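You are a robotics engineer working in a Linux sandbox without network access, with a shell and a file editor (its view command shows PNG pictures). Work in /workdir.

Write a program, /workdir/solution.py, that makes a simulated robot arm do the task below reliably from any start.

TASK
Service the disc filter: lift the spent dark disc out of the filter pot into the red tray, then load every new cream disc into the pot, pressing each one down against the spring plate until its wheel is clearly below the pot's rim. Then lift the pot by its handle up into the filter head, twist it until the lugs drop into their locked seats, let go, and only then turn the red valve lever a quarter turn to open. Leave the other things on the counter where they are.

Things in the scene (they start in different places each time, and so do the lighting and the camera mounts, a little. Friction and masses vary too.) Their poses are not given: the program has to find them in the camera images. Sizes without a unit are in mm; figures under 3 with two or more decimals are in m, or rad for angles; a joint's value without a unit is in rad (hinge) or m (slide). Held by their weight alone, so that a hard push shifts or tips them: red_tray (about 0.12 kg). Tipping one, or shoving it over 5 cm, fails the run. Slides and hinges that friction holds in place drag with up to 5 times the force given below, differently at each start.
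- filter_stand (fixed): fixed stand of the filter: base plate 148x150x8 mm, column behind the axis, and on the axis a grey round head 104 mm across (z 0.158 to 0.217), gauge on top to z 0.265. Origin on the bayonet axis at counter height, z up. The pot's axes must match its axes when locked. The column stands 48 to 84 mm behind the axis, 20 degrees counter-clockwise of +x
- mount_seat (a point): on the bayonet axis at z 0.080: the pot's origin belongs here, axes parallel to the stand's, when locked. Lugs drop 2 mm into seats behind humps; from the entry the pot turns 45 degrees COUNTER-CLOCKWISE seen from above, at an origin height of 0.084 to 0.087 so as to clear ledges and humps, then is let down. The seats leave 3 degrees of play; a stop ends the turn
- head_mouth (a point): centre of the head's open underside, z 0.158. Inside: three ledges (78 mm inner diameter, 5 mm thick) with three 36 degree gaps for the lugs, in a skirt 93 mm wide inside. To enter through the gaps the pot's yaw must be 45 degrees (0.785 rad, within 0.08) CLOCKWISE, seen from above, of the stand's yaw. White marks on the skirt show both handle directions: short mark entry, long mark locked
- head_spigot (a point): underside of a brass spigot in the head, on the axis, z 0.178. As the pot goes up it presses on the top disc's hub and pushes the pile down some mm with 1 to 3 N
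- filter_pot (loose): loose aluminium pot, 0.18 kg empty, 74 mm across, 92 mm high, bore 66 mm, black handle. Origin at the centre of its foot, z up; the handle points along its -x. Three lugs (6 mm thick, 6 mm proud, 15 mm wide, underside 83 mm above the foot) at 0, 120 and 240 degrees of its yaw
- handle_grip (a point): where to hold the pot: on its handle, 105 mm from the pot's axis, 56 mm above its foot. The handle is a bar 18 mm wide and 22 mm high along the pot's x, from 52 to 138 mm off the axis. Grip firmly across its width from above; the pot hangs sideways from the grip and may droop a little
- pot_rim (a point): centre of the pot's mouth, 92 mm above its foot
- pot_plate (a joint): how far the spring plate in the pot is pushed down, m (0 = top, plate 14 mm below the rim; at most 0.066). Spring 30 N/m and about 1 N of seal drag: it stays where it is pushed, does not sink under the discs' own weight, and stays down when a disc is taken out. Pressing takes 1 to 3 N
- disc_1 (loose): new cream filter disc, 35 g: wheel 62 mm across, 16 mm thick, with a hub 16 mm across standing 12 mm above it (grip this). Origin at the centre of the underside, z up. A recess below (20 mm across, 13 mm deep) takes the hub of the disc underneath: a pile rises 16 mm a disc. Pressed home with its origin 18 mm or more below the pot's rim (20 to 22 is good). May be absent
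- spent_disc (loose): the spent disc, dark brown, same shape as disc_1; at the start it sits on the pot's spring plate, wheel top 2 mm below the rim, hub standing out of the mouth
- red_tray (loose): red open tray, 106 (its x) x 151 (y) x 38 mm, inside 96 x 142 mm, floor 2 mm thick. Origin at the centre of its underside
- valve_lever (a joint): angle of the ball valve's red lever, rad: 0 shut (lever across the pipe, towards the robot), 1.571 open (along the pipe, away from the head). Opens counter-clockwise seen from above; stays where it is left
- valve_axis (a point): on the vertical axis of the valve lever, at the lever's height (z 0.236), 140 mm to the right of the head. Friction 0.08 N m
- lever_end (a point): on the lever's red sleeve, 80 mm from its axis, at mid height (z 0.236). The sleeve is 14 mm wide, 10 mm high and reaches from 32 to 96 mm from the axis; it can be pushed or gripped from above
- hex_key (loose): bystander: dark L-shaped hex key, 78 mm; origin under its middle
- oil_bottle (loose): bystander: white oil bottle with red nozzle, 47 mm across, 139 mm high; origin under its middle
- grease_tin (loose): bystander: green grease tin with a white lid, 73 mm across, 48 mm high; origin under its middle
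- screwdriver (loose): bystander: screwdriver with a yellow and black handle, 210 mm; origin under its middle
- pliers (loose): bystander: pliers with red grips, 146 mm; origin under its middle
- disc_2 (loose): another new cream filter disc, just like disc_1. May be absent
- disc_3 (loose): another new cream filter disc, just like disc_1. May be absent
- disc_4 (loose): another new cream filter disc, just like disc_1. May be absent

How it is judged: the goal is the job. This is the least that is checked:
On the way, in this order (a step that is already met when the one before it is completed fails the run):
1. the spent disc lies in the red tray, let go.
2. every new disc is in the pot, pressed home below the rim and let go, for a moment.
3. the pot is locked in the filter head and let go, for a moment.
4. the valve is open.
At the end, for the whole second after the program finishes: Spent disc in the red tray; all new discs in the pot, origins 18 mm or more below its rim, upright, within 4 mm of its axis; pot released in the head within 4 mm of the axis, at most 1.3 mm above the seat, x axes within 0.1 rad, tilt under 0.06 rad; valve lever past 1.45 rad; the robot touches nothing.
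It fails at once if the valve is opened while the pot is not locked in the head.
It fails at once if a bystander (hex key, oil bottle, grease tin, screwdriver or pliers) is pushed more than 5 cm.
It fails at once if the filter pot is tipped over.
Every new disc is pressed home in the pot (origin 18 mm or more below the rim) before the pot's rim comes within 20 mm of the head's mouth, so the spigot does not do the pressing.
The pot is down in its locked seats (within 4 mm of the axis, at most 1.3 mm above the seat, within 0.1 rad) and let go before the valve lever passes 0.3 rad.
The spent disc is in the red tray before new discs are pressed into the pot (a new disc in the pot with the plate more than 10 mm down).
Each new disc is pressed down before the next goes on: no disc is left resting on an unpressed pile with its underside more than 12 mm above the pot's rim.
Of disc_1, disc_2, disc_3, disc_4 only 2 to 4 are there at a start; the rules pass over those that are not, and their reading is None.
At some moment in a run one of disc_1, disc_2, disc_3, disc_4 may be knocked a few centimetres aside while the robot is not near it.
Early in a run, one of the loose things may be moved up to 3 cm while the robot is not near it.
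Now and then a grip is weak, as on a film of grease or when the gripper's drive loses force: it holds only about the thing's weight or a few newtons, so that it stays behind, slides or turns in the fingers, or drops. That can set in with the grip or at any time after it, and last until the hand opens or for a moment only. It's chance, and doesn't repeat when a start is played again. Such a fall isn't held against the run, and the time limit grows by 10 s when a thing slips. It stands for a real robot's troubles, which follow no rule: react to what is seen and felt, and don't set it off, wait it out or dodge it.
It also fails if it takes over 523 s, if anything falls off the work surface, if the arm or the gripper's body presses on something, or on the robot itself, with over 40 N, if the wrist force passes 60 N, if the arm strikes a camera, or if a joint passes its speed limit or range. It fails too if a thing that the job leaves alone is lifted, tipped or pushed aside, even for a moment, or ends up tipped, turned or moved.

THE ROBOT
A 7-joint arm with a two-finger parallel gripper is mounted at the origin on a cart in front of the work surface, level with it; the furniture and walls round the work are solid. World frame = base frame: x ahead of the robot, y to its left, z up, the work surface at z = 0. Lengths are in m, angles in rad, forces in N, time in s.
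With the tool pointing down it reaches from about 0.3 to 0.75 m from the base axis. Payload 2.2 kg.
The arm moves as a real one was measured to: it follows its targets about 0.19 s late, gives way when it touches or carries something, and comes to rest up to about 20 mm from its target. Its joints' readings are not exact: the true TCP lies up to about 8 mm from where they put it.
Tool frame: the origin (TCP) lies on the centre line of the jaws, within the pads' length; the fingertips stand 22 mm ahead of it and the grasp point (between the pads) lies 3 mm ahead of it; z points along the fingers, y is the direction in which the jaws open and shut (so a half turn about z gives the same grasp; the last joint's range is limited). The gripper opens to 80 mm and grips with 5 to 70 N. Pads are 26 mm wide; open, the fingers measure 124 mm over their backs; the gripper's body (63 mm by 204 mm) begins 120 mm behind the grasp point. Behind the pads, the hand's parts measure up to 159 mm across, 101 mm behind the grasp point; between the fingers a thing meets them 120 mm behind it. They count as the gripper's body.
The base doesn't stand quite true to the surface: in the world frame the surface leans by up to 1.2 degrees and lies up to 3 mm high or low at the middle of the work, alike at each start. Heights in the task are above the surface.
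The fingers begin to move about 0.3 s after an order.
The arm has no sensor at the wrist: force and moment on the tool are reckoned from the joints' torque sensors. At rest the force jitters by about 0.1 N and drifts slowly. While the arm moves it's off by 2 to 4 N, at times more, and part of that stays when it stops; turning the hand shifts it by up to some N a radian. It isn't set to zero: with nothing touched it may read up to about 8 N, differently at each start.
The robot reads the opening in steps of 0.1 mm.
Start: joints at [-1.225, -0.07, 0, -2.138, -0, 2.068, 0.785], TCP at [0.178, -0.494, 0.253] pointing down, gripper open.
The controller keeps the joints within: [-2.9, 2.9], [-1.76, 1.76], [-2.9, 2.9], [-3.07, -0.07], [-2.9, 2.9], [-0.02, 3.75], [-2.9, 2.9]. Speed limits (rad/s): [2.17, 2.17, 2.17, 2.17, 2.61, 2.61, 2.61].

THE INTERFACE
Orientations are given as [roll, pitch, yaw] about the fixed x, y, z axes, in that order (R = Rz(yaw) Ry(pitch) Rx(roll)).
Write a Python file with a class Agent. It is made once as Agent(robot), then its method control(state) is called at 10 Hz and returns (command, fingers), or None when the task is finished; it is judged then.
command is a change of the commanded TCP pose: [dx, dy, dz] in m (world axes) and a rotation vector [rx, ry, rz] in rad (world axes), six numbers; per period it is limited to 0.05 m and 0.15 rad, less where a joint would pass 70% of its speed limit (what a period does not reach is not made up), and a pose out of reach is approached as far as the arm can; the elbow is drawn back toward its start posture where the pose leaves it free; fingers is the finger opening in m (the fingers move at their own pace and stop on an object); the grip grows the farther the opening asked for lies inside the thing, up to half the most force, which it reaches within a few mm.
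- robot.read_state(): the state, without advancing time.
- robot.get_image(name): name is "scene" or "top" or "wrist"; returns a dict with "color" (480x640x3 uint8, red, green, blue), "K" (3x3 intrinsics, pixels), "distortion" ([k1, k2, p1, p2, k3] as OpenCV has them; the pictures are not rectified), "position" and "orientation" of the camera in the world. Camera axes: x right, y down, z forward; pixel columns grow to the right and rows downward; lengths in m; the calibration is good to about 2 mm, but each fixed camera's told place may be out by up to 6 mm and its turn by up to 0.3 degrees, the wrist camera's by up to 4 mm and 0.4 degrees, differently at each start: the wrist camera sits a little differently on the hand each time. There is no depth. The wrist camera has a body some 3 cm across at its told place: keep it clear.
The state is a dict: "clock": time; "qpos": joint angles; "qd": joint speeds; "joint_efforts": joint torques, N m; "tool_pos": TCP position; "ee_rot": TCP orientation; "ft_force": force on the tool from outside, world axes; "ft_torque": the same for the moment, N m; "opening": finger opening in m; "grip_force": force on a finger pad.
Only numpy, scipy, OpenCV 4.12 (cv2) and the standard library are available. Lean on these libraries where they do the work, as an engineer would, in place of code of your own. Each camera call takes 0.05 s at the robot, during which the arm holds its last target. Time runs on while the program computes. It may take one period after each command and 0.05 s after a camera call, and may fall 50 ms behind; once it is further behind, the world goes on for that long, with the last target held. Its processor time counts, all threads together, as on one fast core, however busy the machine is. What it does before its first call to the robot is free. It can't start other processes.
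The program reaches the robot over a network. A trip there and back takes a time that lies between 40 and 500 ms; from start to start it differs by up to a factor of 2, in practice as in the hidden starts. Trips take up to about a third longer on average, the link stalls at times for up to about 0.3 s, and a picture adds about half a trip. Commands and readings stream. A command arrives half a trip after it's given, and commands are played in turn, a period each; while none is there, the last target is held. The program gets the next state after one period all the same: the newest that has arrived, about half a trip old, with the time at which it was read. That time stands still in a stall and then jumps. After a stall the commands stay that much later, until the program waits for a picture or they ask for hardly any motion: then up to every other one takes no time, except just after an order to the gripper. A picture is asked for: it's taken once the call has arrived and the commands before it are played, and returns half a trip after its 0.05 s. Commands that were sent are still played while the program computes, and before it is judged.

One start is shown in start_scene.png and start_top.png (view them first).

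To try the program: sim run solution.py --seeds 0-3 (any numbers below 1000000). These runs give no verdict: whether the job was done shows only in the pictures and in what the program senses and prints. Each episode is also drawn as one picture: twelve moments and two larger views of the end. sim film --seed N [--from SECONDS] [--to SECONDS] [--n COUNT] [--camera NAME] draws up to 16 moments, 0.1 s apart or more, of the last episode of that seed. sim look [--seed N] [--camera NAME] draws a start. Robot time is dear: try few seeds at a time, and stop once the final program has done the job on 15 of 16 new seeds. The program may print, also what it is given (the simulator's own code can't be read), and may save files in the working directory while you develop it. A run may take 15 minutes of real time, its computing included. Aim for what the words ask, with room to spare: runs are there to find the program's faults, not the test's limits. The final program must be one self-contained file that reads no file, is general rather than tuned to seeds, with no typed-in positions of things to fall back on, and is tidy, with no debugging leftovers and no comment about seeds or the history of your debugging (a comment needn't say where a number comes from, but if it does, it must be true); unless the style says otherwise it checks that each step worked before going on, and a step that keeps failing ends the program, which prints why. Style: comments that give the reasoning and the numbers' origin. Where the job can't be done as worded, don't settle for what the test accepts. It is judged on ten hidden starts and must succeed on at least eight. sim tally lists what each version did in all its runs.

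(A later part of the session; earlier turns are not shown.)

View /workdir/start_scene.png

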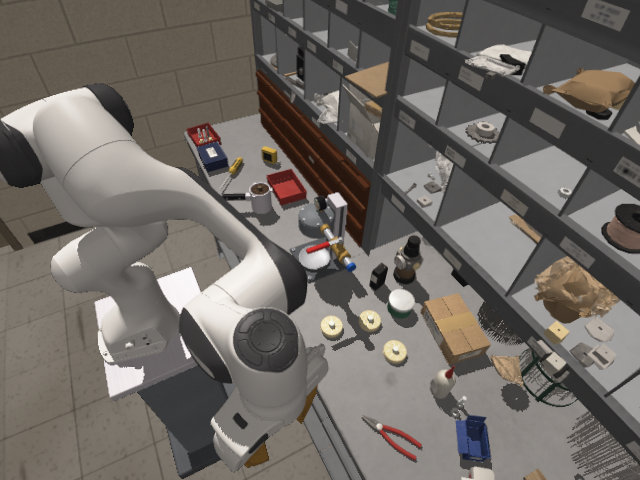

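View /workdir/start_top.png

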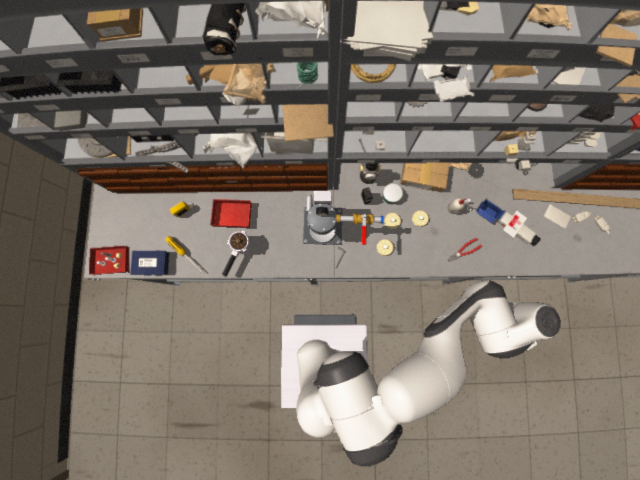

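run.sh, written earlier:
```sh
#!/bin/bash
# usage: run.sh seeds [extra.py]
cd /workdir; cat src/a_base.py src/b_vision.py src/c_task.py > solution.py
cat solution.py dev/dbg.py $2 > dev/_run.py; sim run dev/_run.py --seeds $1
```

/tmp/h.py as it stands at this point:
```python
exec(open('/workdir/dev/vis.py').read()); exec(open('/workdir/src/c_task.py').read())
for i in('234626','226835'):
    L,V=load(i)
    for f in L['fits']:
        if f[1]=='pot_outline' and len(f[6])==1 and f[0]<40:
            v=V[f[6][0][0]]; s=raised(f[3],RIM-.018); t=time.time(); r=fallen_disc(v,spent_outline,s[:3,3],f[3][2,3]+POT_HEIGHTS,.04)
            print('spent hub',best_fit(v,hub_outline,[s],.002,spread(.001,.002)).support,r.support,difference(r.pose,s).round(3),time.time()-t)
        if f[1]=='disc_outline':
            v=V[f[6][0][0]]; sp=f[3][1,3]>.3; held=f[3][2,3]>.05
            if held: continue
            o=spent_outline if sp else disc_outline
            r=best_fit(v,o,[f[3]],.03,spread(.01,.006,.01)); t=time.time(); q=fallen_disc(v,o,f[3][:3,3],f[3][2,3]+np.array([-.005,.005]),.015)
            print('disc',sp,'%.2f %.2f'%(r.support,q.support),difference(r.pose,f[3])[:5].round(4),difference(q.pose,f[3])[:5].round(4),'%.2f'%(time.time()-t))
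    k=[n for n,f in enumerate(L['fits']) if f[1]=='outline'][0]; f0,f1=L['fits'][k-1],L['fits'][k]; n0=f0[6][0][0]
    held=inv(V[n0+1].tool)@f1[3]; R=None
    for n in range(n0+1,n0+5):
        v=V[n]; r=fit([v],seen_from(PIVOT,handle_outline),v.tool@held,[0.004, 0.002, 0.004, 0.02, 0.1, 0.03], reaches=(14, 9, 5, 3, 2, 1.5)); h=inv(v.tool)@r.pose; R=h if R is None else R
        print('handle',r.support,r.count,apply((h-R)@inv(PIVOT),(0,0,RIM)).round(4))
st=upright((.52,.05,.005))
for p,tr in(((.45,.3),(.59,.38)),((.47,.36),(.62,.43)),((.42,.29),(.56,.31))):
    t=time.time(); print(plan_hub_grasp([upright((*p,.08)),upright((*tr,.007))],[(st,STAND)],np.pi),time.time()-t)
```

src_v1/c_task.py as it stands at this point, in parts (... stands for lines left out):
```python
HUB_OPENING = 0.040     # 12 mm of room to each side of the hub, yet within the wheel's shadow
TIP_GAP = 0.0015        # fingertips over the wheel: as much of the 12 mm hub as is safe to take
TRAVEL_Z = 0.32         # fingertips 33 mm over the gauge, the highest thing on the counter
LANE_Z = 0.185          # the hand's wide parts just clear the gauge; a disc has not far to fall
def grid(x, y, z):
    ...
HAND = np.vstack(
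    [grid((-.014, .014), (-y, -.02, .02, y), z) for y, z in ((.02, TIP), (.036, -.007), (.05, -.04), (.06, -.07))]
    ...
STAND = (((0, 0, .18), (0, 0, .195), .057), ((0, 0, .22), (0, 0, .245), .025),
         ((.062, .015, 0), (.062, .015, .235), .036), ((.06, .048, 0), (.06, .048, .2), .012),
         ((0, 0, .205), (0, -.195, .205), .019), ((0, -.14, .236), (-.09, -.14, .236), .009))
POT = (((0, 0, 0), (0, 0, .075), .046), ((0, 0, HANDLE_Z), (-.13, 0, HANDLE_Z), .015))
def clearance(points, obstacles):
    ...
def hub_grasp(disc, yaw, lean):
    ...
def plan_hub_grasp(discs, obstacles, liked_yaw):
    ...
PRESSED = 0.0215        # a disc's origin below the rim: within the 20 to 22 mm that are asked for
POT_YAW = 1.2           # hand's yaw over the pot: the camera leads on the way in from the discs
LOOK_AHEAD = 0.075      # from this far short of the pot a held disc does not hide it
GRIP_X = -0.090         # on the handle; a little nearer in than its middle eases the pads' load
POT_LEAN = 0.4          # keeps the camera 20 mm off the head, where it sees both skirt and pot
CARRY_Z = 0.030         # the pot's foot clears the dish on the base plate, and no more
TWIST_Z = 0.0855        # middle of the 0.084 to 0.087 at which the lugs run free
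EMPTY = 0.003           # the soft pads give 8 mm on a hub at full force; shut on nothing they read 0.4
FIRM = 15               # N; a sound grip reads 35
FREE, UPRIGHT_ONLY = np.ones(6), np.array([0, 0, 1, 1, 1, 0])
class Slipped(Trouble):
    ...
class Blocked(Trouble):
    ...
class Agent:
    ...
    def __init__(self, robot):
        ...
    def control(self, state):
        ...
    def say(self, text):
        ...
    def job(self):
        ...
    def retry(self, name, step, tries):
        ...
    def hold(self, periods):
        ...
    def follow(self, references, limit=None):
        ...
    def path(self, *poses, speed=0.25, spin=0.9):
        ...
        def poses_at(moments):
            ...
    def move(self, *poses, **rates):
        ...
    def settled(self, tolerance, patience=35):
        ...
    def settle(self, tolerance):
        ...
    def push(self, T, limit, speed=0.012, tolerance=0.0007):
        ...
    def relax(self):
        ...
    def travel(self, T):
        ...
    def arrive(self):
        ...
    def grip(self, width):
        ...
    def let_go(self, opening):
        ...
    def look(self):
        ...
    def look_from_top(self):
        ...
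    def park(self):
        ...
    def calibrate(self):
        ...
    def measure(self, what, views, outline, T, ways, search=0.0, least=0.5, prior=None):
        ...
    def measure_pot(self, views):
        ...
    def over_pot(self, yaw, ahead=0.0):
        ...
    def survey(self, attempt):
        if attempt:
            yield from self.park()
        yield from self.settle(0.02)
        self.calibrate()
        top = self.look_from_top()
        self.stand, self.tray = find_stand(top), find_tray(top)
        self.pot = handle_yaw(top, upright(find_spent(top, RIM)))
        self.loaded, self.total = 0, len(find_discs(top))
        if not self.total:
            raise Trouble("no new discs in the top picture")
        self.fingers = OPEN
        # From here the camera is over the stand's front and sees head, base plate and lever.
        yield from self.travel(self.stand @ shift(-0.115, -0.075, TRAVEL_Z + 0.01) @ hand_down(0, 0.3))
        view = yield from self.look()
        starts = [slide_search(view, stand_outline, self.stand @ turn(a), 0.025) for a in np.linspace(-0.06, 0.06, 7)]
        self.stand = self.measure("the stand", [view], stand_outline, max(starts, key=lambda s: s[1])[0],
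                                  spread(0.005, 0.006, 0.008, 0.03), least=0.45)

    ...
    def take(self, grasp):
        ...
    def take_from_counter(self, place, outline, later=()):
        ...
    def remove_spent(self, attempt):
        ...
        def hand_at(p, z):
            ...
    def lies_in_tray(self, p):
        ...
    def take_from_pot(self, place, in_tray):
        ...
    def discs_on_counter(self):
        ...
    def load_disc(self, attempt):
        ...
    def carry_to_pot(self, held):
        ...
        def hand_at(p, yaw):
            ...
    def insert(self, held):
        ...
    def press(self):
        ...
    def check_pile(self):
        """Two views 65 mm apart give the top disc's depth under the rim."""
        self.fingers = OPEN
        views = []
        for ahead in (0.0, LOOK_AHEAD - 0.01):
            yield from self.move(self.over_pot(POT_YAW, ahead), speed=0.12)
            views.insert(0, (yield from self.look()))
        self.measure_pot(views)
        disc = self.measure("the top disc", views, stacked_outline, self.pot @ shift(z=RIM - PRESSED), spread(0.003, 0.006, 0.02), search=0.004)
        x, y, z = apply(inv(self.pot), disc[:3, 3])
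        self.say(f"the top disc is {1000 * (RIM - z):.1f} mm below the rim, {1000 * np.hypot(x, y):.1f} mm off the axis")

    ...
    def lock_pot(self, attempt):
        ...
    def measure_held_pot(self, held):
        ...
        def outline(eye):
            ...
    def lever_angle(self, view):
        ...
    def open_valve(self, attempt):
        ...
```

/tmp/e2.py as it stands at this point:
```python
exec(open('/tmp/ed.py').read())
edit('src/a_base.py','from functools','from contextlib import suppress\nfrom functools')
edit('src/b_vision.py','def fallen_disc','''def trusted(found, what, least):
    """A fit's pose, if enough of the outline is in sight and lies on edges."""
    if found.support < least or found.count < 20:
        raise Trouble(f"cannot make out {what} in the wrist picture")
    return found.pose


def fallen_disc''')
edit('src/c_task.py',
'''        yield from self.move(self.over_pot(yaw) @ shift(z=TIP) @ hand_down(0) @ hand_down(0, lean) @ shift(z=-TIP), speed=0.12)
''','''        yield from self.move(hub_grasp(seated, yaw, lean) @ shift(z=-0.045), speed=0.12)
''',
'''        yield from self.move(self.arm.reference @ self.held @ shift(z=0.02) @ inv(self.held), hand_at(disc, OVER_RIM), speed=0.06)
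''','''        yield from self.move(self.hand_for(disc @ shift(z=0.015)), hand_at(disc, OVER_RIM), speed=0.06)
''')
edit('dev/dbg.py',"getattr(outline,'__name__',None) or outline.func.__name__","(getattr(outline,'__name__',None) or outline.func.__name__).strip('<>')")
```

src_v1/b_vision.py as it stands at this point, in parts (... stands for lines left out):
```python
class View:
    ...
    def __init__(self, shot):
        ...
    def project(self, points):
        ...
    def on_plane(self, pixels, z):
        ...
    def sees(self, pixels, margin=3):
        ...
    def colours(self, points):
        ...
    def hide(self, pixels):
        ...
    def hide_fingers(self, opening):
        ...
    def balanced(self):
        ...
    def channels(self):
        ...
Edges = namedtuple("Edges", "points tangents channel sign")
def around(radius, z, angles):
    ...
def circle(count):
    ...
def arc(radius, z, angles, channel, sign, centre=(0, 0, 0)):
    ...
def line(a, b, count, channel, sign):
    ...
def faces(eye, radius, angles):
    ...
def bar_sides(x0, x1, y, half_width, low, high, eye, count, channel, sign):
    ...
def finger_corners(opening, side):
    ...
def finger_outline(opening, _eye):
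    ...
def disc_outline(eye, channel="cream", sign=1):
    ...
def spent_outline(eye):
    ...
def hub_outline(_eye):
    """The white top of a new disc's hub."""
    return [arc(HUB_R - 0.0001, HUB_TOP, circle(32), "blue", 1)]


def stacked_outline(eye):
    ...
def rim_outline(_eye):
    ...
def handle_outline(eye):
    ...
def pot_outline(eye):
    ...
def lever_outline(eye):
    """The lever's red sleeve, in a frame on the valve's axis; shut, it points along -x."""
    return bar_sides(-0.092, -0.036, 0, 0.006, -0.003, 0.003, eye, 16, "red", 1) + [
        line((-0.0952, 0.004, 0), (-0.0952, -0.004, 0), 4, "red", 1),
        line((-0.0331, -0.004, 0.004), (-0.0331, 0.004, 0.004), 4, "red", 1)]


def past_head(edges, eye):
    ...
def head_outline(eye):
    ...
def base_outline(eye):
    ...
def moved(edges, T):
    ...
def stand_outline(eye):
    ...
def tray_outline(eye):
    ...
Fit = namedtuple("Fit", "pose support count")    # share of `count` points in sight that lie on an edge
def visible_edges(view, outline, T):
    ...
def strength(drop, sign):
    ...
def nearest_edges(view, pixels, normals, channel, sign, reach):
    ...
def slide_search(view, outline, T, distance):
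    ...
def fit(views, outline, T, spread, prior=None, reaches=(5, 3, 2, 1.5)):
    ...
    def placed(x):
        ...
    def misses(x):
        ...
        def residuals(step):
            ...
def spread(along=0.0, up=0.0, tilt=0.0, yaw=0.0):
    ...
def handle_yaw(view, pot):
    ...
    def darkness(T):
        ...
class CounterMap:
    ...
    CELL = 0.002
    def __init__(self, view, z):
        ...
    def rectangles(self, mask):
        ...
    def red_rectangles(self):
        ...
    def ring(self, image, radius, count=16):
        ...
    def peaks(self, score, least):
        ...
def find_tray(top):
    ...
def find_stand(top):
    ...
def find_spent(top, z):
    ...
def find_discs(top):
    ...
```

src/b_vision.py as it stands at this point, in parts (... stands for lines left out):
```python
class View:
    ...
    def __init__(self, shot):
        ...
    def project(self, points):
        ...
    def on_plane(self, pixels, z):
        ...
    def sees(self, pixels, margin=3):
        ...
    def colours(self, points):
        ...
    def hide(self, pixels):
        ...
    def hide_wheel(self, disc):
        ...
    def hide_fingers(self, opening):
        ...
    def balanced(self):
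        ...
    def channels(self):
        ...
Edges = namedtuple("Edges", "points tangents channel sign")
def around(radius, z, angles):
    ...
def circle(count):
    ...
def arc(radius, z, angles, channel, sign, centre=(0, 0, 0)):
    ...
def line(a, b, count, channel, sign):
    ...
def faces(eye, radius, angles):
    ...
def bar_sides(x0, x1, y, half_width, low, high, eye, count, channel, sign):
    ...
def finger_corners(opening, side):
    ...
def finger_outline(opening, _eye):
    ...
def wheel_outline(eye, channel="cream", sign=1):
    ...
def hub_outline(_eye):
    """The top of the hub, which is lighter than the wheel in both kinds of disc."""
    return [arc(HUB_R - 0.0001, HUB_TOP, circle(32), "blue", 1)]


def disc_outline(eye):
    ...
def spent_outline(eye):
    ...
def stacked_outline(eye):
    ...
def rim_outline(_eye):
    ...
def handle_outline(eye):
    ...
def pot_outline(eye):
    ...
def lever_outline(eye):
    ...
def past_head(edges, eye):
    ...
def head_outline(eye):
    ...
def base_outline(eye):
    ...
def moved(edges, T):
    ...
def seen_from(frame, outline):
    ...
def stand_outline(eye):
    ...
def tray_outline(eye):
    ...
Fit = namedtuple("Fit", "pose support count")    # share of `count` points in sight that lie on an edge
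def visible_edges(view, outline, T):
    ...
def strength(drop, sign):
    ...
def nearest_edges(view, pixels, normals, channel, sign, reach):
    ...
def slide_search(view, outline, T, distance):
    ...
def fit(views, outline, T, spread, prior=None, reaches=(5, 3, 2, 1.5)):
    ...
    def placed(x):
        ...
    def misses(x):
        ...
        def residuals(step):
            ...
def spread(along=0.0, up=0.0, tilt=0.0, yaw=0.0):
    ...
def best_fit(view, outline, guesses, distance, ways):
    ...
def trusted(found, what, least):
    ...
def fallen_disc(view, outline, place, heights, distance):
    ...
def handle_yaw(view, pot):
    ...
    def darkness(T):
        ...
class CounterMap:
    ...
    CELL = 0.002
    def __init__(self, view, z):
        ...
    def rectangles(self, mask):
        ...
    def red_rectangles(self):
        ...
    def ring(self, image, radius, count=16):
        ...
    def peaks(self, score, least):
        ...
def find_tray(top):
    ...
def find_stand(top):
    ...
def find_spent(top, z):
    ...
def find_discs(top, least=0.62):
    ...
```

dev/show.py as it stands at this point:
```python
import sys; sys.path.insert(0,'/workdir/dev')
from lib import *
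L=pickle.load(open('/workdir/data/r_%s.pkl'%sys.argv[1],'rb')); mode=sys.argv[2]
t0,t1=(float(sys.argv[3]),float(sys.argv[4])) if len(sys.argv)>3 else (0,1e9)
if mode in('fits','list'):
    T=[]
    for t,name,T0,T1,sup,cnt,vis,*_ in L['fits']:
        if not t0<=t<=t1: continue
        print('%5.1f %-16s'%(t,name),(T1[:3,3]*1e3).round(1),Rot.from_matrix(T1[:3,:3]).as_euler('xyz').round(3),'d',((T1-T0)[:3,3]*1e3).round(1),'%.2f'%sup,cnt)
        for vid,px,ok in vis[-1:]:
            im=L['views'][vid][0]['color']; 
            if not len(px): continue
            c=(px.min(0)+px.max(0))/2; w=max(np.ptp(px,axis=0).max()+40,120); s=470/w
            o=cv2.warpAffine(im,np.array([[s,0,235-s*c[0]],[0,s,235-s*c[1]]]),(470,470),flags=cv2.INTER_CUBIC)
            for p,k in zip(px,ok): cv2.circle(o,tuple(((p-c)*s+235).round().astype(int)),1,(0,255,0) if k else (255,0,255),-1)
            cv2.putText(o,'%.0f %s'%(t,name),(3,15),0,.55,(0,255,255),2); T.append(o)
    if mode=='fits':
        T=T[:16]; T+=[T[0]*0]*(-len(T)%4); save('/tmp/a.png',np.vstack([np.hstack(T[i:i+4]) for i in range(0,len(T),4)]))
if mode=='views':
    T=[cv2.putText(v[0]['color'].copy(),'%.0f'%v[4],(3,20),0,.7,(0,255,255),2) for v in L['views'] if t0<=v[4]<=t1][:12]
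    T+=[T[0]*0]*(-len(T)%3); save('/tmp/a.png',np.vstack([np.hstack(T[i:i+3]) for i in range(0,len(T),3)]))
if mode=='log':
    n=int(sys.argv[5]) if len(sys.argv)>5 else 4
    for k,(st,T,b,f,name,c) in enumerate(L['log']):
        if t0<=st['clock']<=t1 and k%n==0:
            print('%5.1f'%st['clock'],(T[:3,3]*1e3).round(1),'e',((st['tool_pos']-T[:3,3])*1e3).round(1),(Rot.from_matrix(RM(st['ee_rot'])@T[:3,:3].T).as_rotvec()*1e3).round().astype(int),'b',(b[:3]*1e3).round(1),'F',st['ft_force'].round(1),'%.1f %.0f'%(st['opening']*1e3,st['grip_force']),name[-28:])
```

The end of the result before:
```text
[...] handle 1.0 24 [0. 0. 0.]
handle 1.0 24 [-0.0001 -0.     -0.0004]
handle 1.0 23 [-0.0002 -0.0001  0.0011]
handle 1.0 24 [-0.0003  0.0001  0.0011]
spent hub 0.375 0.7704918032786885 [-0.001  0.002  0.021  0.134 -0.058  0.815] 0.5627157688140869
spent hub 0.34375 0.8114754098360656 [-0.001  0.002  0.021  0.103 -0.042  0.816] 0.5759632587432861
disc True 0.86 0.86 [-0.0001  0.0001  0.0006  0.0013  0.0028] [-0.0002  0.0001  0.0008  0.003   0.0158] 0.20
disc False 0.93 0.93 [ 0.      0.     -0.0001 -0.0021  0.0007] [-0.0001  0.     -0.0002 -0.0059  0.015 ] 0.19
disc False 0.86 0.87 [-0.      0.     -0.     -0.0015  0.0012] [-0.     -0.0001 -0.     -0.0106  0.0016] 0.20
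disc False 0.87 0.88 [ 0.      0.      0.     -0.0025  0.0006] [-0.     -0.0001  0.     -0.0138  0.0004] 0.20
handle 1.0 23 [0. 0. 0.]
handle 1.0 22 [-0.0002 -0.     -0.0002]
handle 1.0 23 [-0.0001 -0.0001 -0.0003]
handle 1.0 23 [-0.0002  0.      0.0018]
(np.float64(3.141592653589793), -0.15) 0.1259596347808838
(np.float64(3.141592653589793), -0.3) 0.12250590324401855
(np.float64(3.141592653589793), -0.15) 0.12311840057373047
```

```bash
cd /workdir && cat > /tmp/h.py <<'E'
exec(open('/workdir/dev/vis.py').read()); exec(open('/workdir/src/c_task.py').read())
T=[]
for i in('234626','226835'):
    L,V=load(i); n=0
    for f in L['fits']:
        v=V[f[6][0][0]]
        if f[1]=='pot_outline' and len(f[6])==1 and f[0]<40: s=raised(f[3],RIM-.018)
        elif f[1] in('disc_outline','stacked_outline') and (f[3][2,3]<.1): s=f[3]
        else: continue
        n+=1
        if n>6: break
        T.append(draw(v,[(hub_outline,s)],box=300,s=5))
        Pp,px,nn,ch,sg=visible_edges(v,hub_outline,s); off,w=nearest_edges(v,px,nn,ch,sg,3); print(off[::3],w[::6].round(1))
sheet(T,4)
E
python3 /tmp/h.py
```

View /tmp/a.png

```text
[-1.   -1.5  -1.5  -1.   -1.5  -1.25 -1.   -0.5  -1.   -0.75 -0.75] [0.7 0.6 0.6 0.6 0.6 0.7]
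[-0.75 -1.   -2.   -2.   -1.75 -1.25 -1.   -0.5   0.  ] [0.8 0.7 0.7 0.7 0.7]
[-2.   -1.75 -2.   -1.5  -0.5   0.25  0.5  -0.25 -1.25 -1.5  -1.75] [0.8 0.8 0.9 0.9 0.9 0.8]
[-0.25 -1.   -1.5  -2.   -2.5  -2.75 -2.75 -2.25 -1.5  -1.   -0.5 ] [0.9 0.8 0.8 0.8 0.9 0.9]
[-2.   -2.   -2.   -1.5  -0.5   0.25  0.5   0.25 -1.   -1.5  -2.  ] [0.8 0.8 0.9 0.9 0.9 0.8]
[-0.25 -1.   -1.75 -2.   -2.5  -2.5  -2.25 -2.   -1.25 -0.5  -0.5 ] [0.9 0.8 0.8 0.8 0.9 0.9]
[-1.5  -1.75 -1.75 -2.   -2.   -2.   -1.75 -2.   -2.   -1.75 -1.75] [0.7 0.7 0.6 0.6 0.6 0.7]
[-2.   -1.25 -0.75 -1.   -0.75 -1.5  -2.5  -2.5  -3.   -3.   -2.75] [0.7 0.7 0.6 0.5 0.6 0.7]
[-0.75 -1.25 -1.   -1.25 -1.25 -1.25 -1.   -1.25 -1.   -0.75 -0.5 ] [0.7 0.5 0.5 0.6 0.7 0.7]
[-1.5  -1.   -0.5  -0.25 -0.5  -0.75 -0.75 -0.5  -0.75 -1.   -1.25] [0.9 0.9 0.9 0.8 0.8 0.9]
[-1.   -1.25 -1.25 -1.25 -1.5  -1.5  -2.   -1.75 -1.75 -1.5  -1.25] [0.8 0.8 0.8 0.8 0.8 0.8]
[-4.5  -4.5  -4.5  -1.5  -0.75  0.25  0.5   0.   -0.75 -4.5  -4.5 ] [0.  0.  0.8 0.8 0.8 0. ]
```

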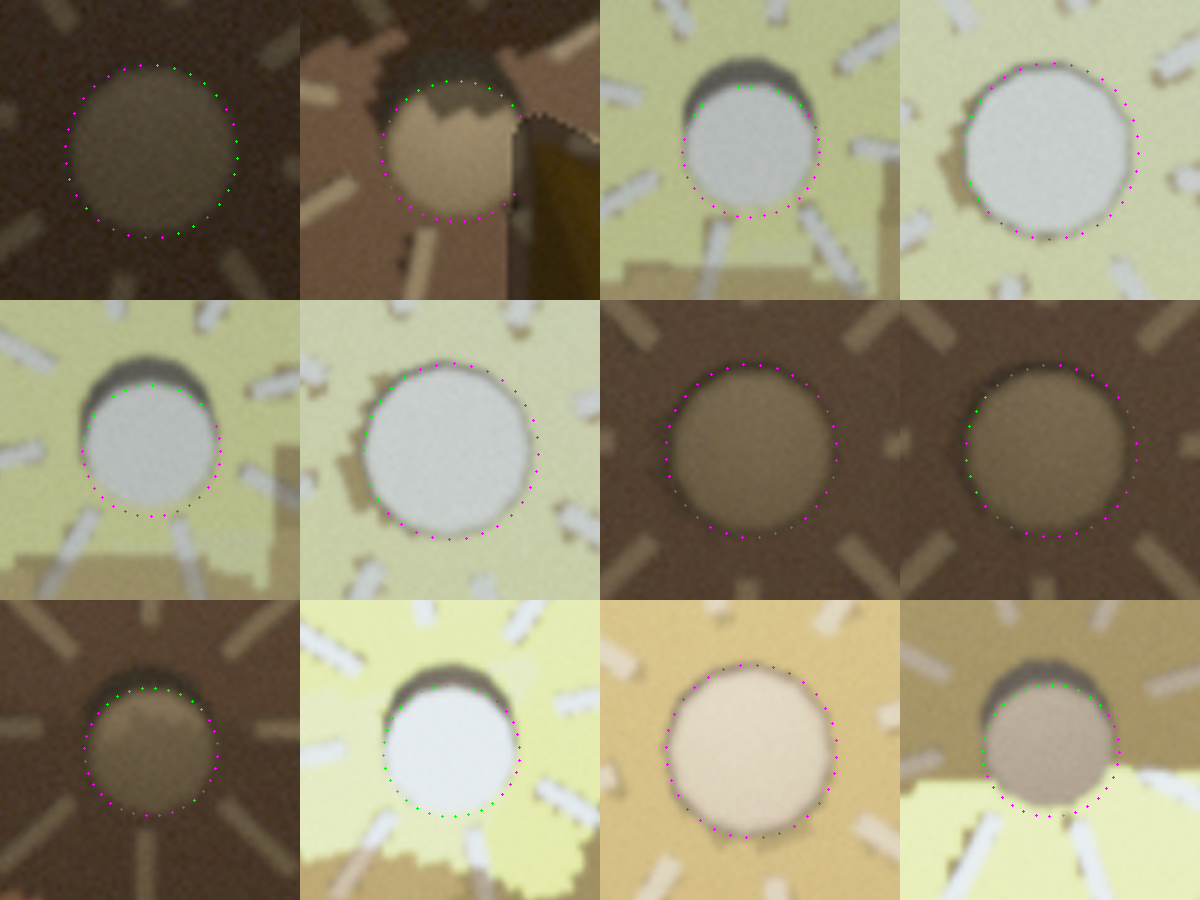

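```bash
cd /workdir && cat > /tmp/e2.py <<'E'
exec(open('/tmp/ed.py').read())
edit('src/b_vision.py','HUB_R - 0.0001, HUB_TOP','HUB_R - 0.0007, HUB_TOP','"""The top of the hub, which','"""The bevelled top of the hub, which')
E
python3 /tmp/e2.py
cat > /tmp/h.py <<'E'
exec(open('/workdir/dev/vis.py').read()); exec(open('/workdir/src/c_task.py').read())
for i in('234626','226835'):
    L,V=load(i); pot=None
    for f in L['fits']:
        if f[1]=='pot_outline': pot=f[3]
        if f[1]=='pot_outline' and len(f[6])==1 and f[0]<40:
            v=V[f[6][0][0]]; s=raised(f[3],RIM-.018); r=best_fit(v,hub_outline,[s],.002,spread(.001,.002))
            print('spent hub',r.support,difference(r.pose,s)[:3].round(4))
        if f[1]=='stacked_outline':
            vs=[V[k[0]] for k in f[6]]; r=fit(vs,stacked_outline,f[3],spread(.003,.006,.02),prior=raised(pot,RIM-PRESSED)); print('stack',r.support,difference(r.pose,raised(pot,RIM))[:5].round(4))
        if f[1]=='disc_outline':
            v=V[f[6][0][0]]; sp=f[3][1,3]>.3; held=f[3][2,3]>.05
            if held: continue
            o=spent_outline if sp else disc_outline
            r=best_fit(v,o,[f[3]],.03,spread(.01,.006,.01)); t=time.time(); q=fallen_disc(v,o,f[3][:3,3],f[3][2,3]+np.array([-.005,.005]),.015)
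            print('disc',sp,'%.2f %.2f'%(r.support,q.support),difference(r.pose,f[3])[:5].round(4),difference(q.pose,f[3])[:5].round(4),'%.2f'%(time.time()-t))
E
python3 /tmp/h.py; dev/run.sh 10,12 2>&1 | tail -50
```

```text
spent hub 1.0 [-0.      0.0002  0.0005]
disc True 0.99 1.00 [-0.0001  0.0001  0.0007 -0.0047 -0.0045] [-0.0001 -0.      0.0007 -0.0196 -0.015 ] 0.21
disc False 1.00 1.00 [ 0.     -0.     -0.     -0.0028  0.0132] [-0.0001 -0.      0.     -0.0078  0.0301] 0.23
stack 0.9627659574468085 [-0.0005 -0.0004 -0.021  -0.008   0.001 ]
disc False 1.00 1.00 [ 0.0001 -0.      0.     -0.0039  0.013 ] [-0.0002 -0.0001  0.     -0.0101  0.0341] 0.22
stack 0.9574468085106383 [-0.0003 -0.0001 -0.021  -0.0068 -0.0001]
disc False 0.90 0.91 [ 0.0001 -0.      0.0001  0.001   0.0109] [-0.0001 -0.      0.0001  0.0032  0.0233] 0.21
stack 0.9576719576719577 [-0.0003 -0.0001 -0.021  -0.0083 -0.0005]
disc False 1.00 1.00 [-0.      0.     -0.0002 -0.0041  0.0129] [-0.0002 -0.0001 -0.0001 -0.0106  0.0308] 0.20
stack 0.9468085106382979 [-0.0003 -0.     -0.0209 -0.008  -0.0018]
spent hub 1.0 [ 0.0001 -0.     -0.0008]
spent hub 0.9375 [-0.0002 -0.0005 -0.0007]
disc True 1.00 1.00 [-0.0002  0.0001  0.0008 -0.0019 -0.0026] [-0.0001  0.0001  0.0009 -0.0028 -0.0069] 0.22
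disc False 1.00 1.00 [ 0.     -0.0001  0.0002  0.0027  0.003 ] [-0.     -0.      0.0002  0.0081  0.0063] 0.22
stack 0.9206349206349206 [-0.0001  0.     -0.021  -0.001   0.0025]
disc False 0.87 0.90 [ 0.0001  0.      0.0001 -0.0024  0.0057] [-0.0001 -0.0001 -0.0001 -0.0132  0.0297] 0.19
stack 0.9206349206349206 [-0.0002  0.0003 -0.021  -0.0035  0.0032]
disc False 0.88 0.93 [-0.      0.     -0.0001 -0.0049  0.0064] [-0.0001 -0.0001  0.0001 -0.0172  0.0264] 0.19
stack 0.9206349206349206 [-0.0003  0.0003 -0.021  -0.0037  0.0034]
seed 10: ran (295.79 s, 3.3 s of it while the program computed)
  peaks (forces smoothed over 0.04 s; joint_speed as a share of its limit): {'wrist_N': 5.08, 'joint_speed': 0.7}
  printed:
    [  7.8 s] finding the parts: done
    [ 34.3 s] taking out the spent disc: done
    [ 71.4 s] loading disc 1 of 4: done
    [ 80.2 s] the top disc is 20.9 mm below the rim and 0.5 mm off the axis
    [ 80.2 s] pressing disc 1 of 4: done
    [116.0 s] loading disc 2 of 4: done
    [124.9 s] the top disc is 20.9 mm below the rim and 0.3 mm off the axis
    [124.9 s] pressing disc 2 of 4: done
    [162.9 s] loading disc 3 of 4: done
    [171.8 s] the top disc is 21.0 mm below the rim and 0.4 mm off the axis
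    [171.8 s] pressing disc 3 of 4: done
    [207.4 s] loading disc 4 of 4: done
    [216.3 s] the top disc is 20.8 mm below the rim and 1.0 mm off the axis
    [216.3 s] pressing disc 4 of 4: done
    [269.1 s] the pot hangs +0.021 rad and -1.3 mm from its seat
    [269.1 s] locking the pot: done
    [293.4 s] the lever stands at 1.52 rad
    [293.4 s] opening the valve: done
    [293.4 s] the filter is serviced
    r_239493
seed 12: ran (230.67 s, 2.98 s of it while the program computed)
  peaks (forces smoothed over 0.04 s; joint_speed as a share of its limit): {'wrist_N': 6.51, 'joint_speed': 0.59}
  printed:
    [  7.3 s] finding the parts: done
    [ 31.7 s] taking out the spent disc: done
    [ 62.0 s] loading disc 1 of 3: done
    [ 71.8 s] the top disc is 20.0 mm below the rim and 1.4 mm off the axis
    [ 71.8 s] pressing disc 1 of 3: done
    [106.6 s] loading disc 2 of 3: done
    [114.8 s] the top disc is 20.9 mm below the rim and 1.4 mm off the axis
    [114.8 s] pressing disc 2 of 3: done
    [146.7 s] loading disc 3 of 3: done
    [154.9 s] the top disc is 20.8 mm below the rim and 1.4 mm off the axis
    [154.9 s] pressing disc 3 of 3: done
    [204.7 s] the pot hangs +0.023 rad and -0.5 mm from its seat
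    [204.7 s] locking the pot: done
    [228.4 s] the lever stands at 1.54 rad
    [228.4 s] opening the valve: done
    [228.4 s] the filter is serviced
    r_231461
seed 10 drawn, picture: /workdir/pics/film_30_10.png
seed 12 drawn, picture: /workdir/pics/film_30_12.png
2 run
```

```bash
cd /workdir && cat > dev/clear.py <<'E'
exec(open('/workdir/dev/vis.py').read()); exec(open('/workdir/src/c_task.py').read())
for i in sys.argv[1:]:
    L=pickle.load(open('/workdir/data/r_%s.pkl'%i,'rb'))
    st=max([f for f in L['fits'] if f[1]=='stand_outline'][:4],key=lambda f:f[4])[3]
    ls=[l for l in L['log'] if 'valve' not in l[4] or 'travel' in l[4]]
    out=[]
    for name,obs in(('shelf',[]),('stand',[(st,STAND)])):
        c=np.array([clearance(apply(pose_rpy(l[0]['tool_pos'],l[0]['ee_rot']),HAND),obs) for l in ls]); t=np.array([l[0]['clock'] for l in ls])
        for _ in range(1 if not obs else 3):
            k=c.argmin(); out.append('%s %.0fmm@%.0f %s'%(name,c[k]*1e3,t[k],'/'.join(ls[k][4].split('/')[:2]))); c[abs(t-t[k])<10]=1
    q=np.array([l[0]['qpos'] for l in L['log']]); print(i,out,'q4min %.2f q7 %.2f %.2f'%(q[:,3].min(),q[:,6].min(),q[:,6].max()))
E
python3 dev/clear.py 239493 231461; python3 dev/show.py 239493 fits 270 300 | tail -5; python3 dev/show.py 239493 log 283 290 4
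```

View /tmp/a.png

View /workdir/pics/film_30_10.png

```text
239493 ['shelf 13mm@33 remove_spent/put_in_tray', 'stand 13mm@33 remove_spent/put_in_tray', 'stand 13mm@146 load_disc/carry_to_pot', 'stand 14mm@191 load_disc/carry_to_pot'] q4min -2.95 q7 -1.80 2.87
231461 ['shelf 10mm@30 remove_spent/put_in_tray', 'stand -4mm@49 load_disc/carry_to_pot', 'stand 10mm@30 remove_spent/put_in_tray', 'stand 14mm@132 load_disc/carry_to_pot'] q4min -2.90 q7 -1.79 2.88
276.7 lever_outline    [ 524.5 -136.4  240.6] [ 0.002 -0.002  0.19 ] d [ 0.7 -0.2 -0. ] 0.25 40
293.4 lever_outline    [ 527.3 -143.   240.6] [-0.002 -0.002  1.609] d [-1.7  0.7  0. ] 0.53 40
293.4 lever_outline    [ 525.4 -143.   240.7] [-0.002 -0.002  1.644] d [ 0.2 -2.4  0.1] 0.50 40
293.4 lever_outline    [ 522.6 -138.2  240.7] [-0.002 -0.002  1.671] d [0.3 0.  0.1] 0.38 40
293.4 lever_outline    [ 530.1 -142.8  240.6] [-0.001 -0.002  1.573] d [-1.6 -2.5  0. ] 0.38 40
283.3 [ 446.1 -151.9  254.4] e [-0.7  2.3  0.4] [ -1   2 -26] b [ 0.4 -1.3  1. ] F [-2.2  4.6  6.4] 11.5 35 open_valve/move/follow
283.8 [ 448.2 -162.4  254.4] e [-2.9 12.8  0.4] [  -1    2 -160] b [ 0.4 -1.3  1. ] F [-2.   4.4  6.3] 11.5 35 open_valve/move/follow
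284.2 [ 452.5 -174.2  254.4] e [-7.2 24.1  0.5] [  -1    2 -301] b [ 0.4 -1.3  1. ] F [1.7 4.7 5.1] 11.5 35 open_valve/move/follow
284.5 [ 458.5 -185.3  254.4] e [-12.1  27.2   0.5] [   2    1 -358] b [ 0.4 -1.3  1. ] F [0.9 6.  3.6] 11.5 35 open_valve/move/follow
285.0 [ 466.3 -195.2  254.4] e [-15.8  23.6   0.5] [   1    0 -341] b [ 0.4 -1.3  1. ] F [2.1 4.6 5.3] 11.6 35 open_valve/move/follow
285.3 [ 475.5 -203.9  254.4] e [-19.8  21.5   0.5] [   0    0 -351] b [ 0.4 -1.3  1. ] F [0.8 5.5 3. ] 11.6 35 open_valve/move/follow
285.8 [ 485.9 -210.9  254.4] e [-22.4  17.3   0.5] [  -1   -1 -342] b [ 0.4 -1.3  1. ] F [-0.3  3.8  4. ] 11.6 35 open_valve/move/follow
286.2 [ 497.3 -216.3  254.4] e [-24.8  13.4   0.4] [  -3   -1 -341] b [ 0.4 -1.3  1. ] F [1.5 3.  4.2] 11.6 35 open_valve/move/follow
286.5 [ 509.4 -219.7  254.4] e [-27.3   9.6   0.4] [  -5   -2 -352] b [ 0.4 -1.3  1. ] F [1.9 2.7 3.5] 11.6 35 open_valve/move/follow
287.0 [ 522.  -221.2  254.4] e [-28.    4.7   0.4] [  -5   -3 -346] b [ 0.4 -1.3  1. ] F [1.8 2.7 4.3] 11.6 35 open_valve/move/follow
287.4 [ 532.7 -221.   254.4] e [-26.4   0.2   0.4] [  -4   -4 -320] b [ 0.4 -1.3  1. ] F [1.5 3.9 4.2] 11.6 35 open_valve/move/follow
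287.7 [ 534.6 -220.8  254.4] e [-16.3  -2.    0.3] [  -7   -5 -195] b [ 0.4 -1.3  1. ] F [2.9 3.6 2.7] 11.6 35 open_valve/follow
288.2 [ 534.6 -220.8  254.4] e [-4.3 -2.4  0.3] [ -8  -4 -50] b [ 0.6 -0.5  0.9] F [2.8 3.1 3.4] 11.6 35 open_valve/follow
288.6 [ 534.6 -220.8  254.4] e [-1.7 -2.3  0.3] [ -6  -3 -17] b [1.1 0.3 0.9] F [1.9 2.9 3.6] 11.6 35 open_valve/follow
289.0 [ 534.6 -220.8  254.4] e [-1.8 -2.3  0.3] [ -3  -3 -16] b [1.7 0.8 0.9] F [2.  2.9 3.6] 11.6 35 /back_off/let_go/hold/follow
289.4 [ 534.6 -220.8  254.4] e [-1.7 -2.3  0.3] [ -2  -2 -13] b [2.1 1.6 0.8] F [2.  2.4 3.8] 11.6 35 /back_off/let_go/hold/follow
289.8 [ 534.6 -220.8  254.4] e [0.1 0.3 0.4] [-2 -2  7] b [2.4 1.7 0.7] F [3.5 2.4 4.1] 32.2 0 /back_off/let_go/hold/follow
```

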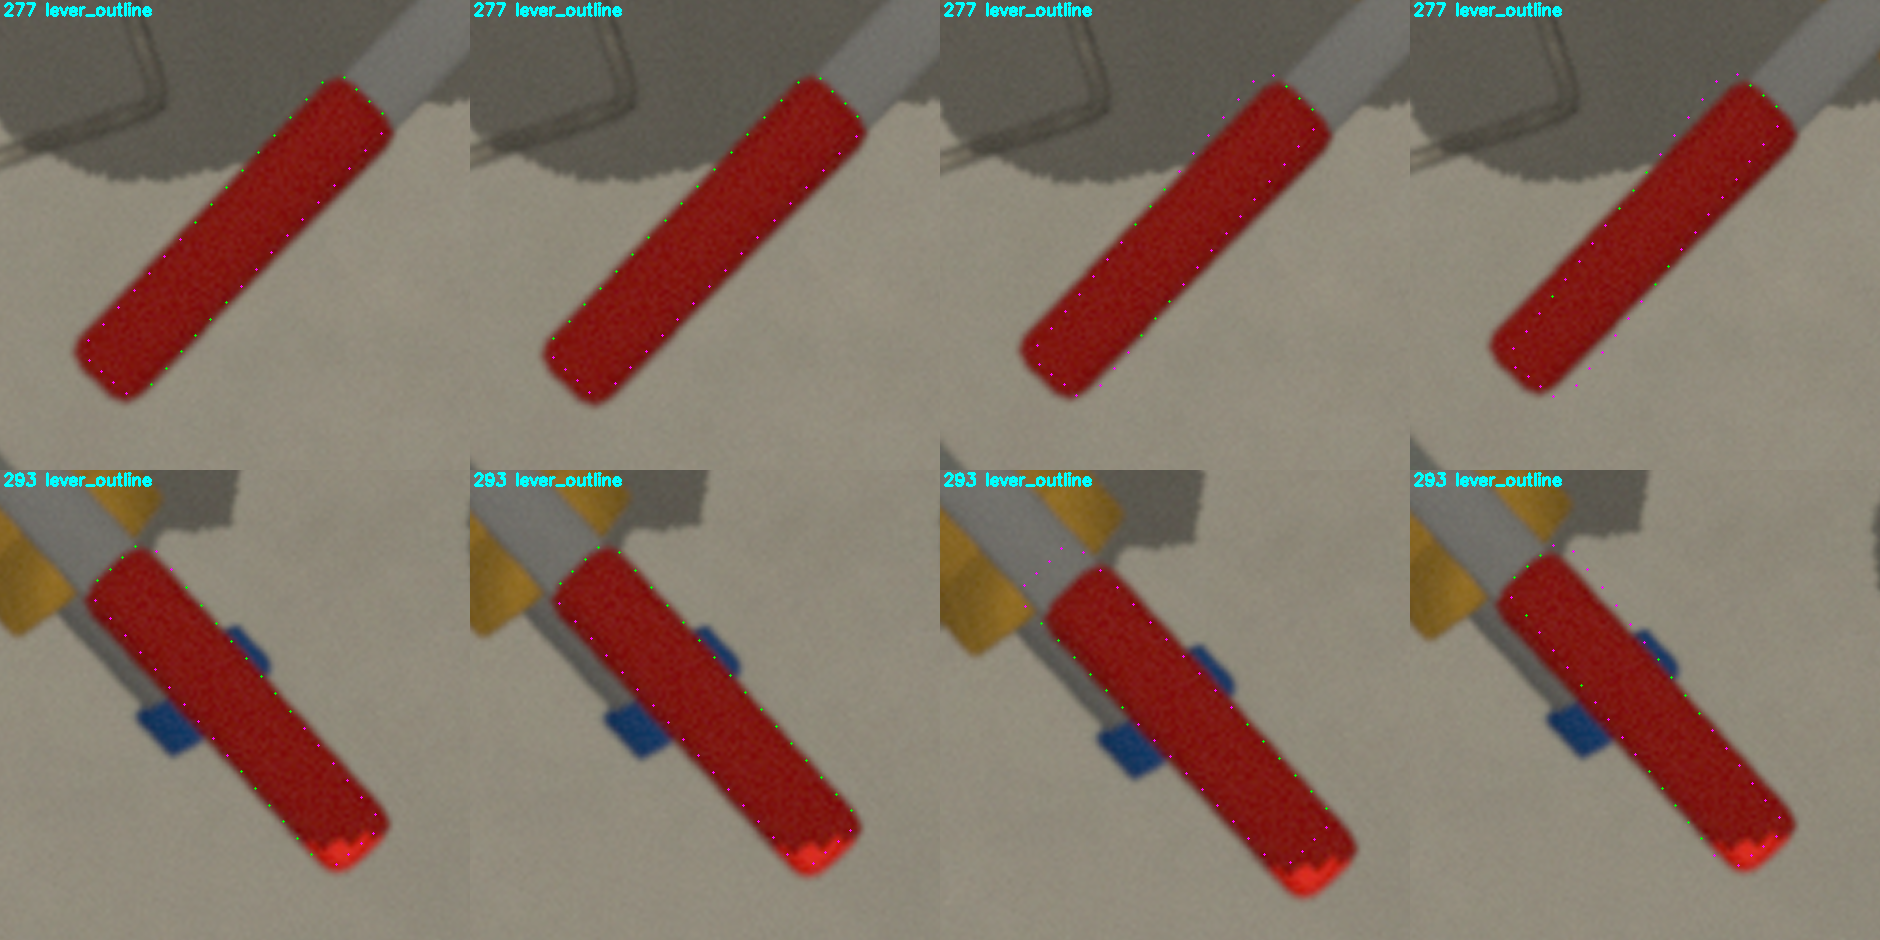

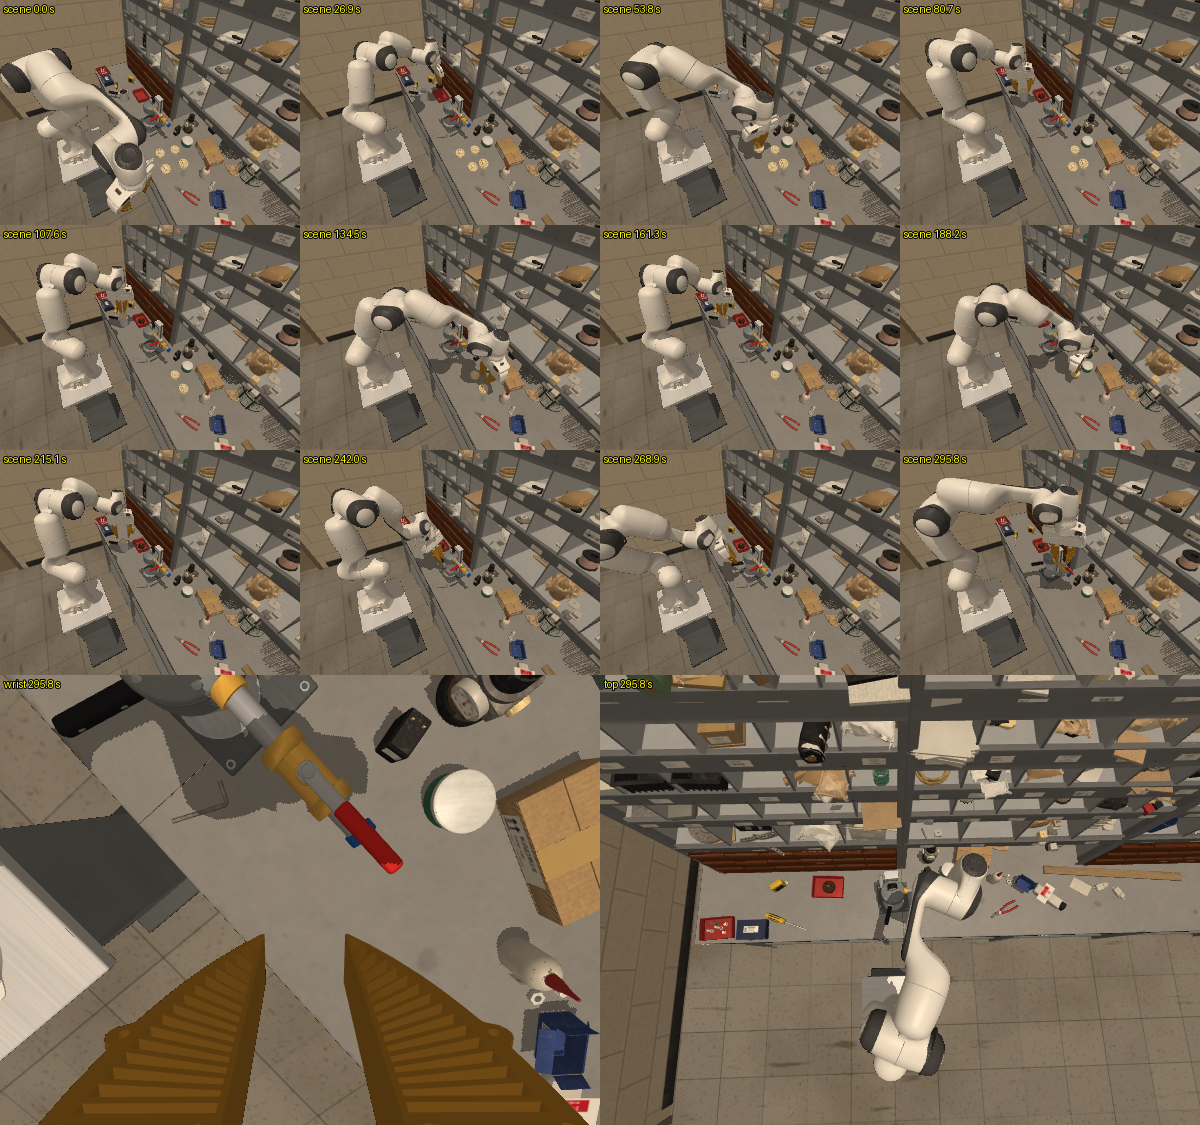

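```bash
cd /workdir && cat > /tmp/e2.py <<'E'
exec(open('/tmp/ed.py').read())
edit('src/b_vision.py','0, 0.006, -0.003, 0.003, eye','0, 0.007, -0.0025, 0.0025, eye','line((-0.0952, 0.004, 0), (-0.0952, -0.004, 0)','line((-0.096, 0.004, 0.002), (-0.096, -0.004, 0.002)','line((-0.0331, -0.004, 0.004), (-0.0331, 0.004, 0.004)','line((-0.032, -0.004, 0.002), (-0.032, 0.004, 0.002)')
E
python3 /tmp/e2.py
cat > /tmp/h.py <<'E'
exec(open('/workdir/dev/vis.py').read()); exec(open('/workdir/src/c_task.py').read())
for i in('239493','231461','226835','234626'):
    L,V=load(i)
    for name,o,sp,d in(('stand_outline',stand_outline,spread(0.005, 0.006, 0.008, 0.03),.01),('lever_outline',lever_outline,spread(0.002, 0.002, 0, 0.05),.004)):
        B={}
        for f in L['fits']:
            if f[1]==name and f[4]>B.get(f[6][0][0],[0]*5)[4]: B[f[6][0][0]]=f
        for k,f in B.items():
            r=best_fit(V[k],o,[f[3]@turn(a) for a in(-.03,0,.03)],d,sp); print(i,name,'%.0f %.2f->%.2f'%(f[0],f[4],r.support),(r.pose[:3,3]*1e3).round(1),'%.3f'%yaw_of(r.pose),difference(r.pose,f[3]).round(4))
for i in('239493','231461'):
    L,V=load(i); q=np.array([l[0]['qpos'] for l in L['log']]); qd=np.abs([l[0]['qd'] for l in L['log']])/Arm.SPEED_LIMIT
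    t=np.array([l[0]['clock'] for l in L['log']]); m=q[:,6].copy()
    for _ in range(3): k=m.argmax(); print('q7',t[k],q[k].round(2),L['log'][k][4],L['log'][k][0]['ee_rot'].round(2)); m[abs(t-t[k])<10]=0
    m=qd.max(1)
    for _ in range(3): k=m.argmax(); print('qd',t[k],qd[k].round(2),L['log'][k][4]); m[abs(t-t[k])<10]=0
st=[f for f in L['fits'] if f[1]=='stand_outline'][0][3]
for l in L['log']:
    if 46<l[0]['clock']<52 and int(l[0]['clock']*10)%3==0:
        T=pose_rpy(l[0]['tool_pos'],l[0]['ee_rot']); P=apply(T,HAND); c=[clearance(P,[(st,[s])]) for s in STAND]; k=np.argmin(c)
        j=np.argmin([clearance(p[None],[(st,[STAND[k]])]) for p in P])
        print('%.1f'%l[0]['clock'],(apply(inv(st),T[:3,3])*1e3).round(),l[0]['ee_rot'].round(2),k,'%.0f'%(c[k]*1e3),HAND[j],'%.0f'%(1e3*clearance(apply(l[1],HAND),[(st,STAND)])))
E
python3 /tmp/h.py
```

```text
239493 stand_outline 8 0.95->0.87 [513.4  -1.8   3.4] 0.077 [ 0.      0.0001 -0.0016 -0.0007  0.0009 -0.0009]
239493 stand_outline 245 0.80->0.81 [516.9   2.6   6.5] 0.083 [ 0.0001  0.0002  0.0016 -0.0001 -0.0019 -0.0022]
239493 lever_outline 277 0.50->0.82 [ 524.4 -143.   238.9] 0.088 [-0.001  -0.0016 -0.0017  0.      0.     -0.0201]
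239493 lever_outline 293 0.53->0.80 [ 525.3 -144.3  239. ] 1.638 [-0.0021 -0.0013 -0.0016 -0.     -0.0001  0.0295]
231461 stand_outline 7 0.95->0.87 [506.7   7.7   3.5] -0.099 [ 0.0001  0.     -0.0015 -0.001   0.0008 -0.0019]
231461 stand_outline 180 0.80->0.81 [508.6  12.1   3.6] -0.090 [ 0.      0.0001 -0.0001  0.0005 -0.0001  0.0003]
231461 lever_outline 212 0.50->1.00 [ 492.5 -133.9  237.5] -0.103 [-0.0013 -0.0006 -0.0017 -0.      0.     -0.0024]
231461 lever_outline 228 0.60->0.68 [ 492.1 -135.   237.7] 1.487 [-0.0026 -0.001  -0.0016  0.     -0.0001  0.0383]
226835 stand_outline 8 0.90->0.83 [493.8  22.1   3.8] -0.114 [ 0.0001 -0.     -0.0016 -0.0014  0.0008 -0.0022]
226835 stand_outline 215 0.81->0.82 [495.   27.2   4. ] -0.117 [-0.      0.0002 -0.0001  0.0009  0.0018 -0.0096]
226835 lever_outline 249 0.62->0.65 [ 477.4 -119.3  238.8] -0.134 [-0.0012 -0.0017 -0.0015 -0.0001  0.     -0.0249]
226835 lever_outline 264 0.72->0.68 [ 478.7 -119.3  238.8] 1.441 [ 0.0001 -0.0013 -0.0015 -0.      0.     -0.0081]
234626 stand_outline 9 0.94->0.85 [535.4  47.5   3.6] -0.047 [ 0.      0.     -0.0014 -0.001   0.0008 -0.002 ]
234626 stand_outline 234 0.77->0.77 [538.2  52.3   4.7] -0.039 [ 0.0001  0.     -0.0001  0.0005 -0.0004  0.0009]
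q7 233.525 [ 2.23  0.06 -1.57 -2.51 -0.51  2.4   2.87] lock_pot/raise_into_head/arrive/settle/follow [-3.14 -0.4  -1.03]
q7 221.4417 [ 1.    0.24  0.04 -2.1  -0.51  2.2   2.86] lock_pot/find_handle/look/hold/follow [ 3.14 -0.4  -0.71]
q7 243.6083 [ 0.8  -0.03 -0.48 -2.51 -0.72  2.43  2.73] lock_pot/raise_into_head/settle/follow [ 3.13 -0.44 -1.05]
qd 233.325 [0.65 0.04 0.7  0.06 0.01 0.01 0.  ] lock_pot/raise_into_head/arrive/settle/follow
qd 271.85 [0.   0.23 0.12 0.27 0.06 0.14 0.43] open_valve/travel/move/follow
qd 218.4917 [0.   0.02 0.08 0.05 0.11 0.08 0.42] lock_pot/move/follow
q7 173.275 [ 1.53  0.25 -0.9  -2.33 -0.28  2.34  2.88] lock_pot/raise_into_head/move/follow [-3.14 -0.41 -1.24]
q7 191.725 [ 0.49 -0.01 -0.1  -2.39 -0.58  2.27  2.8 ] lock_pot/twist/follow [ 3.14 -0.43 -1.22]
q7 163.2583 [ 0.95  0.22 -0.   -2.26 -0.62  2.42  2.73] lock_pot/grip_handle/settle/follow [ 3.14 -0.4  -0.51]
qd 170.5583 [0.49 0.   0.59 0.04 0.13 0.01 0.  ] lock_pot/raise_into_head/move/follow
qd 207.325 [0.   0.18 0.13 0.24 0.03 0.14 0.43] open_valve/travel/move/follow
qd 156.6917 [0.   0.05 0.08 0.09 0.09 0.1  0.42] lock_pot/move/follow
46.3 [  20. -242.   50.] [ 3.14  0.31 -0.52] 4 33 [-0.032  -0.0255 -0.1413] 31
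46.6 [  21. -242.   61.] [ 3.14  0.31 -0.52] 4 30 [-0.032  -0.0255 -0.117 ] 28
46.9 [  24. -243.   72.] [ 3.14  0.31 -0.52] 4 30 [-0.032  -0.0255 -0.117 ] 28
47.5 [  41. -251.  173.] [ 3.14  0.31 -0.52] 0 26 [ 0.0476 -0.0275 -0.35  ] 36
47.8 [  22. -258.  181.] [ 3.14  0.31 -0.52] 4 20 [-0.014 -0.036 -0.007] 56
48.1 [ -44. -280.  178.] [ 3.14  0.32 -0.53] 4 30 [-0.014 -0.05  -0.04 ] 33
48.4 [ -98. -288.  181.] [-3.14  0.31 -0.52] 4 58 [ 0.025 -0.08  -0.098] 3
48.7 [-114. -259.  179.] [-3.14  0.31 -0.26] 5 45 [ 0.032 -0.102 -0.117] 8
49.0 [-119. -204.  178.] [-3.14  0.31 -0.03] 5 -4 [ 0.014 -0.06  -0.07 ] -1
49.3 [-124. -157.  180.] [3.14 0.31 0.  ] 5 -0 [ 0.014 -0.02  -0.07 ] 27
49.6 [-128.  -99.  180.] [ 3.14  0.31 -0.  ] 5 8 [ 0.014  0.06  -0.07 ] 21
49.9 [-125.  -31.  179.] [3.14 0.3  0.09] 1 27 [ 0.096 -0.02  -0.15 ] 38
50.2 [-129.   23.  180.] [3.13 0.3  0.26] 0 34 [ 0.014  0.05  -0.04 ] 81
50.5 [-120.   78.  182.] [3.13 0.29 0.48] 1 27 [ 0.032  0.102 -0.117] 69
50.8 [-113.  135.  177.] [3.13 0.3  0.69] 1 69 [-0.032  0.102 -0.117] 62
51.1 [-106.  191.  171.] [3.13 0.3  0.9 ] 0 78 [ 0.032  0.102 -0.19 ] 61
51.4 [-98. 243. 161.] [3.13 0.3  1.11] 0 69 [ 0.032  0.102 -0.19 ] 61
51.7 [-94. 265. 155.] [3.14 0.3  1.19] 0 64 [ 0.032  0.102 -0.19 ] 61
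52.0 [-91. 264. 155.] [3.14 0.3  1.2 ] 0 62 [ 0.032  0.102 -0.19 ] 61
```

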